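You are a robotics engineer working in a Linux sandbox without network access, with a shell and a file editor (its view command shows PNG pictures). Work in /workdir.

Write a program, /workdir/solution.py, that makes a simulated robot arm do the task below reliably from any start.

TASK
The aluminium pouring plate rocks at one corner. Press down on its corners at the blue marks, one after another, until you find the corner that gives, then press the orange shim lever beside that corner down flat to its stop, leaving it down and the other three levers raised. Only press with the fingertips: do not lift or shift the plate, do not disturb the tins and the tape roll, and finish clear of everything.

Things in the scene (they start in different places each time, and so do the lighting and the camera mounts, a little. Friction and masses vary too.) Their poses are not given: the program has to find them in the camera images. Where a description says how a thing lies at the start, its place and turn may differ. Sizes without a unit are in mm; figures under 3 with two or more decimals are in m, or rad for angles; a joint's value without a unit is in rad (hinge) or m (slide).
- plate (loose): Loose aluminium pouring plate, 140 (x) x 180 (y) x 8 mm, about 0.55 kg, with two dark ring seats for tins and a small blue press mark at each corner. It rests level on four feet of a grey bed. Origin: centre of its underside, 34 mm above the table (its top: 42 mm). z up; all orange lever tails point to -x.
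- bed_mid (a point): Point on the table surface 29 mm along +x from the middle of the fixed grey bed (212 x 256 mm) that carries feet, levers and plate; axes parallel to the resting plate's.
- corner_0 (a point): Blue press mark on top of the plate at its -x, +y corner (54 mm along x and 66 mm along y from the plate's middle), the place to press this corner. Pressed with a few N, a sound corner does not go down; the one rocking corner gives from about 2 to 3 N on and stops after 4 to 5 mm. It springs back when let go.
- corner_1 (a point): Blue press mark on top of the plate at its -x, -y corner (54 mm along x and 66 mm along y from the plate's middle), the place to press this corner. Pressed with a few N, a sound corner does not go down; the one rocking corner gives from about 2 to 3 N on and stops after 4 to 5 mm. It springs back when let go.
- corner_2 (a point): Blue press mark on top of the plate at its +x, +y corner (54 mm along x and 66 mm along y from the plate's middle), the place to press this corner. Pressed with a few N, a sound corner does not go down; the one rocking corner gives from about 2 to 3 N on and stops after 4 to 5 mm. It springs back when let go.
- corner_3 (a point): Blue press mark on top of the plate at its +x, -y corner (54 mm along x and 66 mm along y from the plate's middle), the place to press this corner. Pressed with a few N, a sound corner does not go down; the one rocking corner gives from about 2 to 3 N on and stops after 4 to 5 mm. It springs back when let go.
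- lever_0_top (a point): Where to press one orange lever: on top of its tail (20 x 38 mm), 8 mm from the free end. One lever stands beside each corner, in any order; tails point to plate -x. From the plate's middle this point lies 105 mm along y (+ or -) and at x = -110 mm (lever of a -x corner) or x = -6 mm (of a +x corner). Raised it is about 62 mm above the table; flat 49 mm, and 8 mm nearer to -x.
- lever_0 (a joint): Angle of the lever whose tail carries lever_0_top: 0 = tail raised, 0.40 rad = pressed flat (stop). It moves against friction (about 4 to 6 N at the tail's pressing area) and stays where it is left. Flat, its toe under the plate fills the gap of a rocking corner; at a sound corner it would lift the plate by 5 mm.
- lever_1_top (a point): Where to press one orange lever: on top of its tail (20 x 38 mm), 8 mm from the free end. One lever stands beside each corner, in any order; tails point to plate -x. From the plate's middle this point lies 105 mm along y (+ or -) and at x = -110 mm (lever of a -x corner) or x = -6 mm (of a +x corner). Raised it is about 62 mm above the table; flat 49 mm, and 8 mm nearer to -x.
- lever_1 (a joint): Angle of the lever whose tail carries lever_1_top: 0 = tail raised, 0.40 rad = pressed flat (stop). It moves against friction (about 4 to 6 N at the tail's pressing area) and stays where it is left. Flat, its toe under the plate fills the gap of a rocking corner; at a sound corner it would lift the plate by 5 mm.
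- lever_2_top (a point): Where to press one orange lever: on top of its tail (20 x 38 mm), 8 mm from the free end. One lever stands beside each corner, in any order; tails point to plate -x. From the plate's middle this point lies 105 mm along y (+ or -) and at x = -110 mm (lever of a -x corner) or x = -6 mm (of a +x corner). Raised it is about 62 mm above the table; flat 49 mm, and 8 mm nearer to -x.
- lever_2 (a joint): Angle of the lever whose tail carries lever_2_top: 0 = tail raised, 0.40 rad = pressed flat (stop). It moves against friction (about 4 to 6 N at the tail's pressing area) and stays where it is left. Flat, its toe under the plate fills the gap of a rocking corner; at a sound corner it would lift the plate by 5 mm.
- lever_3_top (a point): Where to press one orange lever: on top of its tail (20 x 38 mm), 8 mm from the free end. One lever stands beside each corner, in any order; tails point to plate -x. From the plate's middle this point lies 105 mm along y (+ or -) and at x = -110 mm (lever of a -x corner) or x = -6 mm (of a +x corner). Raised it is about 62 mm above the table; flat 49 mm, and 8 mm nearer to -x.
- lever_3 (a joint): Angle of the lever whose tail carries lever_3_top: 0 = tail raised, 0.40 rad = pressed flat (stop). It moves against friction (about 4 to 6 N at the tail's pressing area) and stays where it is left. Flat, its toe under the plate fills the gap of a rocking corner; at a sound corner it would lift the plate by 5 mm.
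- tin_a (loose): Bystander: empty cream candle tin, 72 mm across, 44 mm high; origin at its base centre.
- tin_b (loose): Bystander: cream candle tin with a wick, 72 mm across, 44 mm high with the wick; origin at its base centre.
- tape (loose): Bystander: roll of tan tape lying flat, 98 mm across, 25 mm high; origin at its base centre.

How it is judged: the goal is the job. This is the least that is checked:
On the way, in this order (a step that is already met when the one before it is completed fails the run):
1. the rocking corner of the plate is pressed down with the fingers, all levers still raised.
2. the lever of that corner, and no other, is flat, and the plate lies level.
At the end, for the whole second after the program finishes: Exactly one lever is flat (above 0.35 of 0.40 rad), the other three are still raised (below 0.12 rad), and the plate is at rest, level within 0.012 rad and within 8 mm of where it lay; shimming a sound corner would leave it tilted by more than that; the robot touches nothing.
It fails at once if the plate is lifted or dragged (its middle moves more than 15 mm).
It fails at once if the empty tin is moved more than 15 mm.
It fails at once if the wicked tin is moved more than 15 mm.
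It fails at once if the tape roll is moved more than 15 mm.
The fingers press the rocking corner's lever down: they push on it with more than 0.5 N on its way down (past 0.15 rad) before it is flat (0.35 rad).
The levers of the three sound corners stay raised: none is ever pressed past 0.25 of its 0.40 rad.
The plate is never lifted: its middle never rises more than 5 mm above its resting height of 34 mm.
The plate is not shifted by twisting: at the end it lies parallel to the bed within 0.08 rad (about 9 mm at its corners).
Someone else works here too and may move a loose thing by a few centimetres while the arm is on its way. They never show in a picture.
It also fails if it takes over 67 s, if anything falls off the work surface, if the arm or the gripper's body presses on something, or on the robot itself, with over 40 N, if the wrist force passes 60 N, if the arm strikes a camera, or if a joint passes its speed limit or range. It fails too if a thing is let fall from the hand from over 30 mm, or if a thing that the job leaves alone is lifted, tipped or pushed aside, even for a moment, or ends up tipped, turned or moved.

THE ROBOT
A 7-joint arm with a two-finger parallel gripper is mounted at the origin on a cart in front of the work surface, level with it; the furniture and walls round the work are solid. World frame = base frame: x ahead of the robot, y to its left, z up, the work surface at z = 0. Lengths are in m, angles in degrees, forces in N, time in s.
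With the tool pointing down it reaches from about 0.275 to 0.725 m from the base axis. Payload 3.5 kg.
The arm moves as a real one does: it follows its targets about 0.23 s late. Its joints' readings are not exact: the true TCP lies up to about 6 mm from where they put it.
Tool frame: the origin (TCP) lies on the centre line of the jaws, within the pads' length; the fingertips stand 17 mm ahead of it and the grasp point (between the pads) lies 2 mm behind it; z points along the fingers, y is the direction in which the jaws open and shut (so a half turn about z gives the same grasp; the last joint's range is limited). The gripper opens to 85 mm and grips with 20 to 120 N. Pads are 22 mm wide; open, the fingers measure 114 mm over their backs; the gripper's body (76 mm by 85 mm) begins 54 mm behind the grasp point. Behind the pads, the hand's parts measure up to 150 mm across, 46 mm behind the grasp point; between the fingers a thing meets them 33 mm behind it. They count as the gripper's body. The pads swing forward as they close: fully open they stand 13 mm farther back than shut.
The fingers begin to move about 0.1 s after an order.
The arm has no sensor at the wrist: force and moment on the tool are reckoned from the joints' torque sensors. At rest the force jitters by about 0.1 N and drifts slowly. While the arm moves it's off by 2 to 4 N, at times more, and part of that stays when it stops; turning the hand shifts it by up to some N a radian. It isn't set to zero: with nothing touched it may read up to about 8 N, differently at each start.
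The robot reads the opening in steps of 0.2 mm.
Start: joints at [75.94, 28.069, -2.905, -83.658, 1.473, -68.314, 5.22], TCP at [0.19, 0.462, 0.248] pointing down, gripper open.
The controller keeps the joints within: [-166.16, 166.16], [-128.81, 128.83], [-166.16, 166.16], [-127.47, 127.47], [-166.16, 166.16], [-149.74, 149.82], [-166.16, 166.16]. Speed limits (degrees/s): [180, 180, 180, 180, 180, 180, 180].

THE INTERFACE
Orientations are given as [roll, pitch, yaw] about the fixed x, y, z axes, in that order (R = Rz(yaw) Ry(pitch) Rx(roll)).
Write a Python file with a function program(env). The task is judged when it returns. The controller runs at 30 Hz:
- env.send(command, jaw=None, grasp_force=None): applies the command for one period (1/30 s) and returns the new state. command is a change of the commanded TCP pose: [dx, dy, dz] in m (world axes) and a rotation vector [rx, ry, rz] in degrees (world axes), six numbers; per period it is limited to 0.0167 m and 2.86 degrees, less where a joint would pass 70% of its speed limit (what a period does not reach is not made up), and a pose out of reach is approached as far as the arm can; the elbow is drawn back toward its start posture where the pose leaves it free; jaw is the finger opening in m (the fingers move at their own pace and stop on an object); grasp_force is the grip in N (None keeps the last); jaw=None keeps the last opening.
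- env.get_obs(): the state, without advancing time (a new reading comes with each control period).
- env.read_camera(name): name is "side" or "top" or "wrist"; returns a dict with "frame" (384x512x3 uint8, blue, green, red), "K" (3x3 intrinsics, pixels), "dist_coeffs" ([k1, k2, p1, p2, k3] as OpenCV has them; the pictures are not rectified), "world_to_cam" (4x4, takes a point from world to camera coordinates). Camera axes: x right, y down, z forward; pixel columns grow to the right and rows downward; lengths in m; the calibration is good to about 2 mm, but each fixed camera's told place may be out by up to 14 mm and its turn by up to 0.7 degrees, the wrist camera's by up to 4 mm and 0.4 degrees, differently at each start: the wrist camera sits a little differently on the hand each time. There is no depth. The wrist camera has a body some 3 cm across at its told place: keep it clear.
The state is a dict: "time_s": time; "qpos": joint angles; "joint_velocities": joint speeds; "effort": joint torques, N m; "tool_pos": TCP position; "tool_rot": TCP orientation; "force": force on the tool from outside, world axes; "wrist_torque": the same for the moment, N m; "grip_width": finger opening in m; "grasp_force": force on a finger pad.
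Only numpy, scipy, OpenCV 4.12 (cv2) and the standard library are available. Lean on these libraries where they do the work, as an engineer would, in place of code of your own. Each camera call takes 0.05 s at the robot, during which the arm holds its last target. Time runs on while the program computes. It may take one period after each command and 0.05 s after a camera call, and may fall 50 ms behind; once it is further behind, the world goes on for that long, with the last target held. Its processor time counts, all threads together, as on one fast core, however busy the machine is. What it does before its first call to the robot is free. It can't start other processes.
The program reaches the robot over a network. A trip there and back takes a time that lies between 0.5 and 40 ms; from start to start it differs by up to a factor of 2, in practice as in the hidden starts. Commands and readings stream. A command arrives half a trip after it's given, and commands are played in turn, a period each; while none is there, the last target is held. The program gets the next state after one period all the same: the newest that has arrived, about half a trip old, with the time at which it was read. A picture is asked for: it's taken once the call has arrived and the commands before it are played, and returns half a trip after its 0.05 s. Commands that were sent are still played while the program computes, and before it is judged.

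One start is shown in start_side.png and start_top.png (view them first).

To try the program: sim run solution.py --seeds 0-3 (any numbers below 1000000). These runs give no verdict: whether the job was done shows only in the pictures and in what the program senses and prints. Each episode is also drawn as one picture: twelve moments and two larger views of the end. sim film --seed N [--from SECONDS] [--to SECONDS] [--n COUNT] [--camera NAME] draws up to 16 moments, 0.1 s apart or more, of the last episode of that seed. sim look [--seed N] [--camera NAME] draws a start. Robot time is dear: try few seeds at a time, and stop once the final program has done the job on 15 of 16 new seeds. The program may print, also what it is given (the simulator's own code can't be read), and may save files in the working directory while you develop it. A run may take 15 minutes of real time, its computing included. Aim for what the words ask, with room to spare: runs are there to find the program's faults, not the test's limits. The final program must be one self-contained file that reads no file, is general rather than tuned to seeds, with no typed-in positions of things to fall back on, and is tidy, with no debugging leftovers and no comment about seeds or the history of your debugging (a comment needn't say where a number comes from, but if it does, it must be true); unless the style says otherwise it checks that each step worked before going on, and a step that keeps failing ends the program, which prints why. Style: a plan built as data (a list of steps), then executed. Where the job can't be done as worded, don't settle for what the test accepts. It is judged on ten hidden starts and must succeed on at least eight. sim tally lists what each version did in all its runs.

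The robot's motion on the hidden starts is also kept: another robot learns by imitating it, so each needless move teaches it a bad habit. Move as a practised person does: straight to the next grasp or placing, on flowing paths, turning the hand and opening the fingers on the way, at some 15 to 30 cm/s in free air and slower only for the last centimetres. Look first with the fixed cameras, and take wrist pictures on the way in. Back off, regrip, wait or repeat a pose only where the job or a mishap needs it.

View /workdir/start_side.png

View /workdir/start_top.png

```bash
cd /workdir; ls -la; sim --help; sim run --help; sim look --help; sim film --help; nproc; python3 -c "import cv2,scipy;print(cv2.__version__,scipy.__version__)"
```

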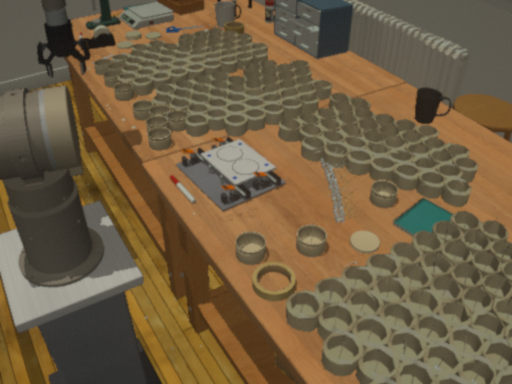

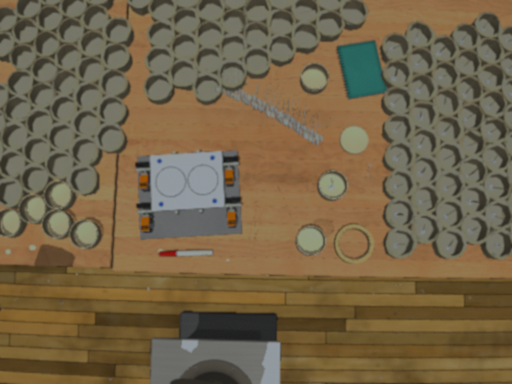

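```text
total 536
drwxr-xr-x  3 agent agent   4096 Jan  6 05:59 .
drwxr-xr-x 23 root  root    4096 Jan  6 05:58 ..
drwxr-xr-x  2 agent agent   4096 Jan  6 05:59 pics
-rw-r--r--  1 agent agent 285590 Jan  1  1970 start_side.png
-rw-r--r--  1 agent agent 249655 Jan  1  1970 start_top.png
usage: sim [-h] {run,look,film,tally} ...

positional arguments:
  {run,look,film,tally}

options:
  -h, --help            show this help message and exit
usage: sim run [-h] [--seeds SEEDS] [--film] program

positional arguments:
  program

options:
  -h, --help     show this help message and exit
  --seeds SEEDS
  --film
usage: sim look [-h] [--seed SEED] [--camera CAMERA]

options:
  -h, --help       show this help message and exit
  --seed SEED
  --camera CAMERA
usage: sim film [-h] [--seed SEED] [--from START] [--to STOP] [--n N]
                [--camera CAMERA]

options:
  -h, --help       show this help message and exit
  --seed SEED
  --from START
  --to STOP
  --n N
  --camera CAMERA
4
4.12.0 1.16.1
```

```bash
cd /workdir; for s in 0 1 2 3; do sim look --seed $s; done; sim look --seed 0 --camera wrist; ls -la pics; sim tally
```

```bash
cd /workdir; python3 -c "
import cv2,numpy as np
a=cv2.imread('start_top.png')[130:260,120:260];b=cv2.imread('start_side.png')[110:240,160:300]
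cv2.imwrite('/tmp/z.png',cv2.resize(np.hstack([a,b]),None,fx=6,fy=6,interpolation=cv2.INTER_CUBIC))"
```

View /tmp/z.png

```text
picture: /workdir/pics/look_1.png
picture: /workdir/pics/look_2.png
picture: /workdir/pics/look_3.png
picture: /workdir/pics/look_4.png
picture: /workdir/pics/look_5.png
total 1424
drwxr-xr-x 2 agent agent   4096 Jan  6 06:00 .
drwxr-xr-x 3 agent agent   4096 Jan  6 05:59 ..
-rw-r--r-- 1 agent agent 289264 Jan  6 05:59 look_1.png
-rw-r--r-- 1 agent agent 290471 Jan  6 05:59 look_2.png
-rw-r--r-- 1 agent agent 296529 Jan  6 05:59 look_3.png
-rw-r--r-- 1 agent agent 294363 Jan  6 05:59 look_4.png
-rw-r--r-- 1 agent agent 270536 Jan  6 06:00 look_5.png
no runs yet
```

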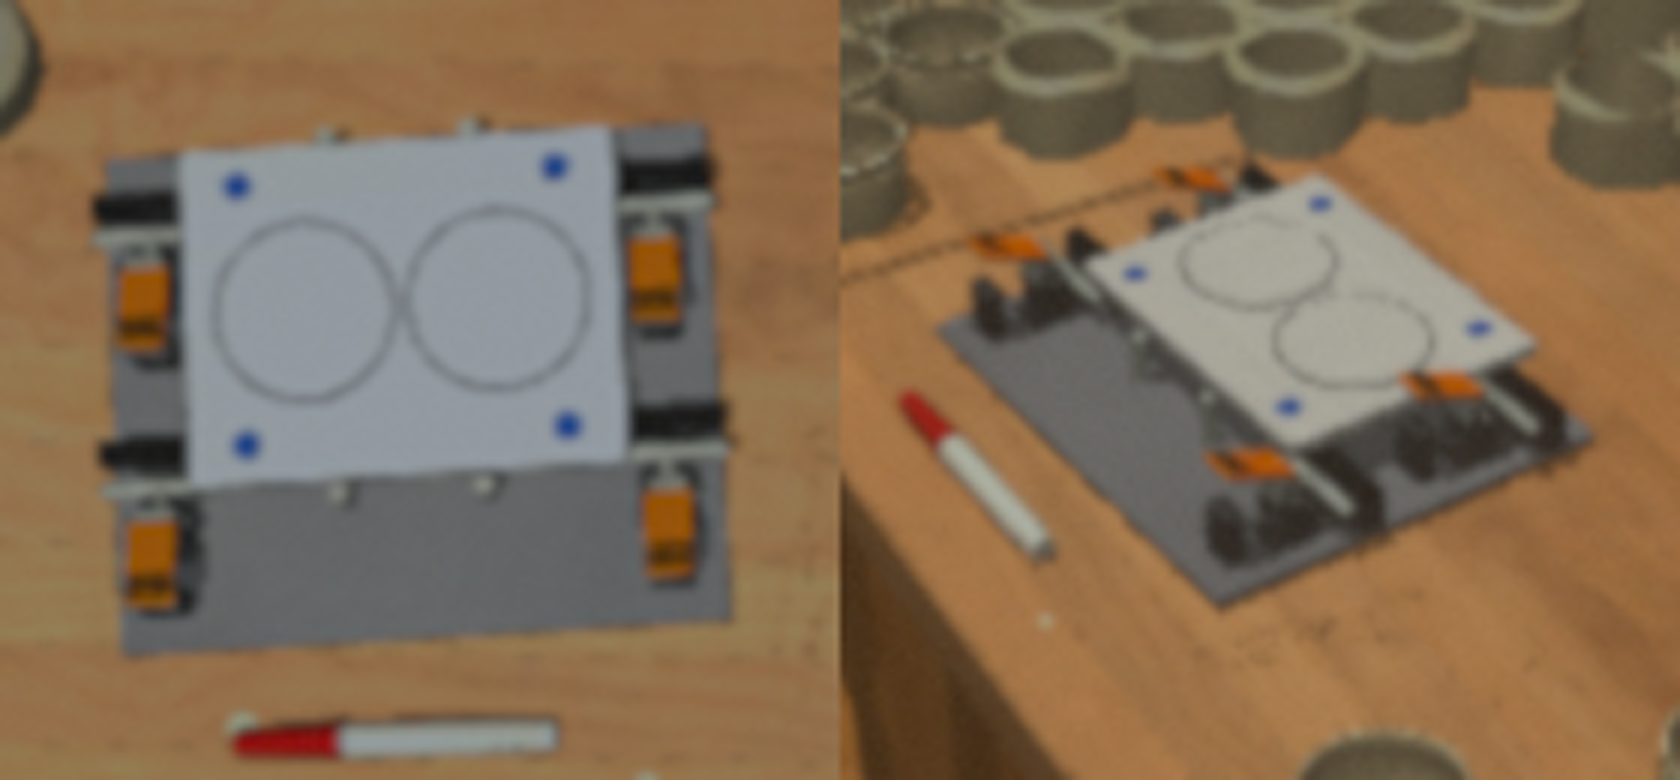

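```bash
cd /workdir; for s in 1 2 3 4 5; do sim look --seed $s --camera top; done; python3 -c "
import cv2,numpy as np
im=[cv2.imread(f'pics/look_{i}.png') for i in range(2,11)]
print([i.shape for i in im])
cv2.imwrite('/tmp/z.png',np.vstack([np.hstack(im[i:i+3]) for i in (0,3,6)]))"
```

View /tmp/z.png

```text
picture: /workdir/pics/look_6.png
picture: /workdir/pics/look_7.png
picture: /workdir/pics/look_8.png
picture: /workdir/pics/look_9.png
picture: /workdir/pics/look_10.png
[(384, 512, 3), (384, 512, 3), (384, 512, 3), (384, 512, 3), (384, 512, 3), (384, 512, 3), (384, 512, 3), (384, 512, 3), (384, 512, 3)]
```

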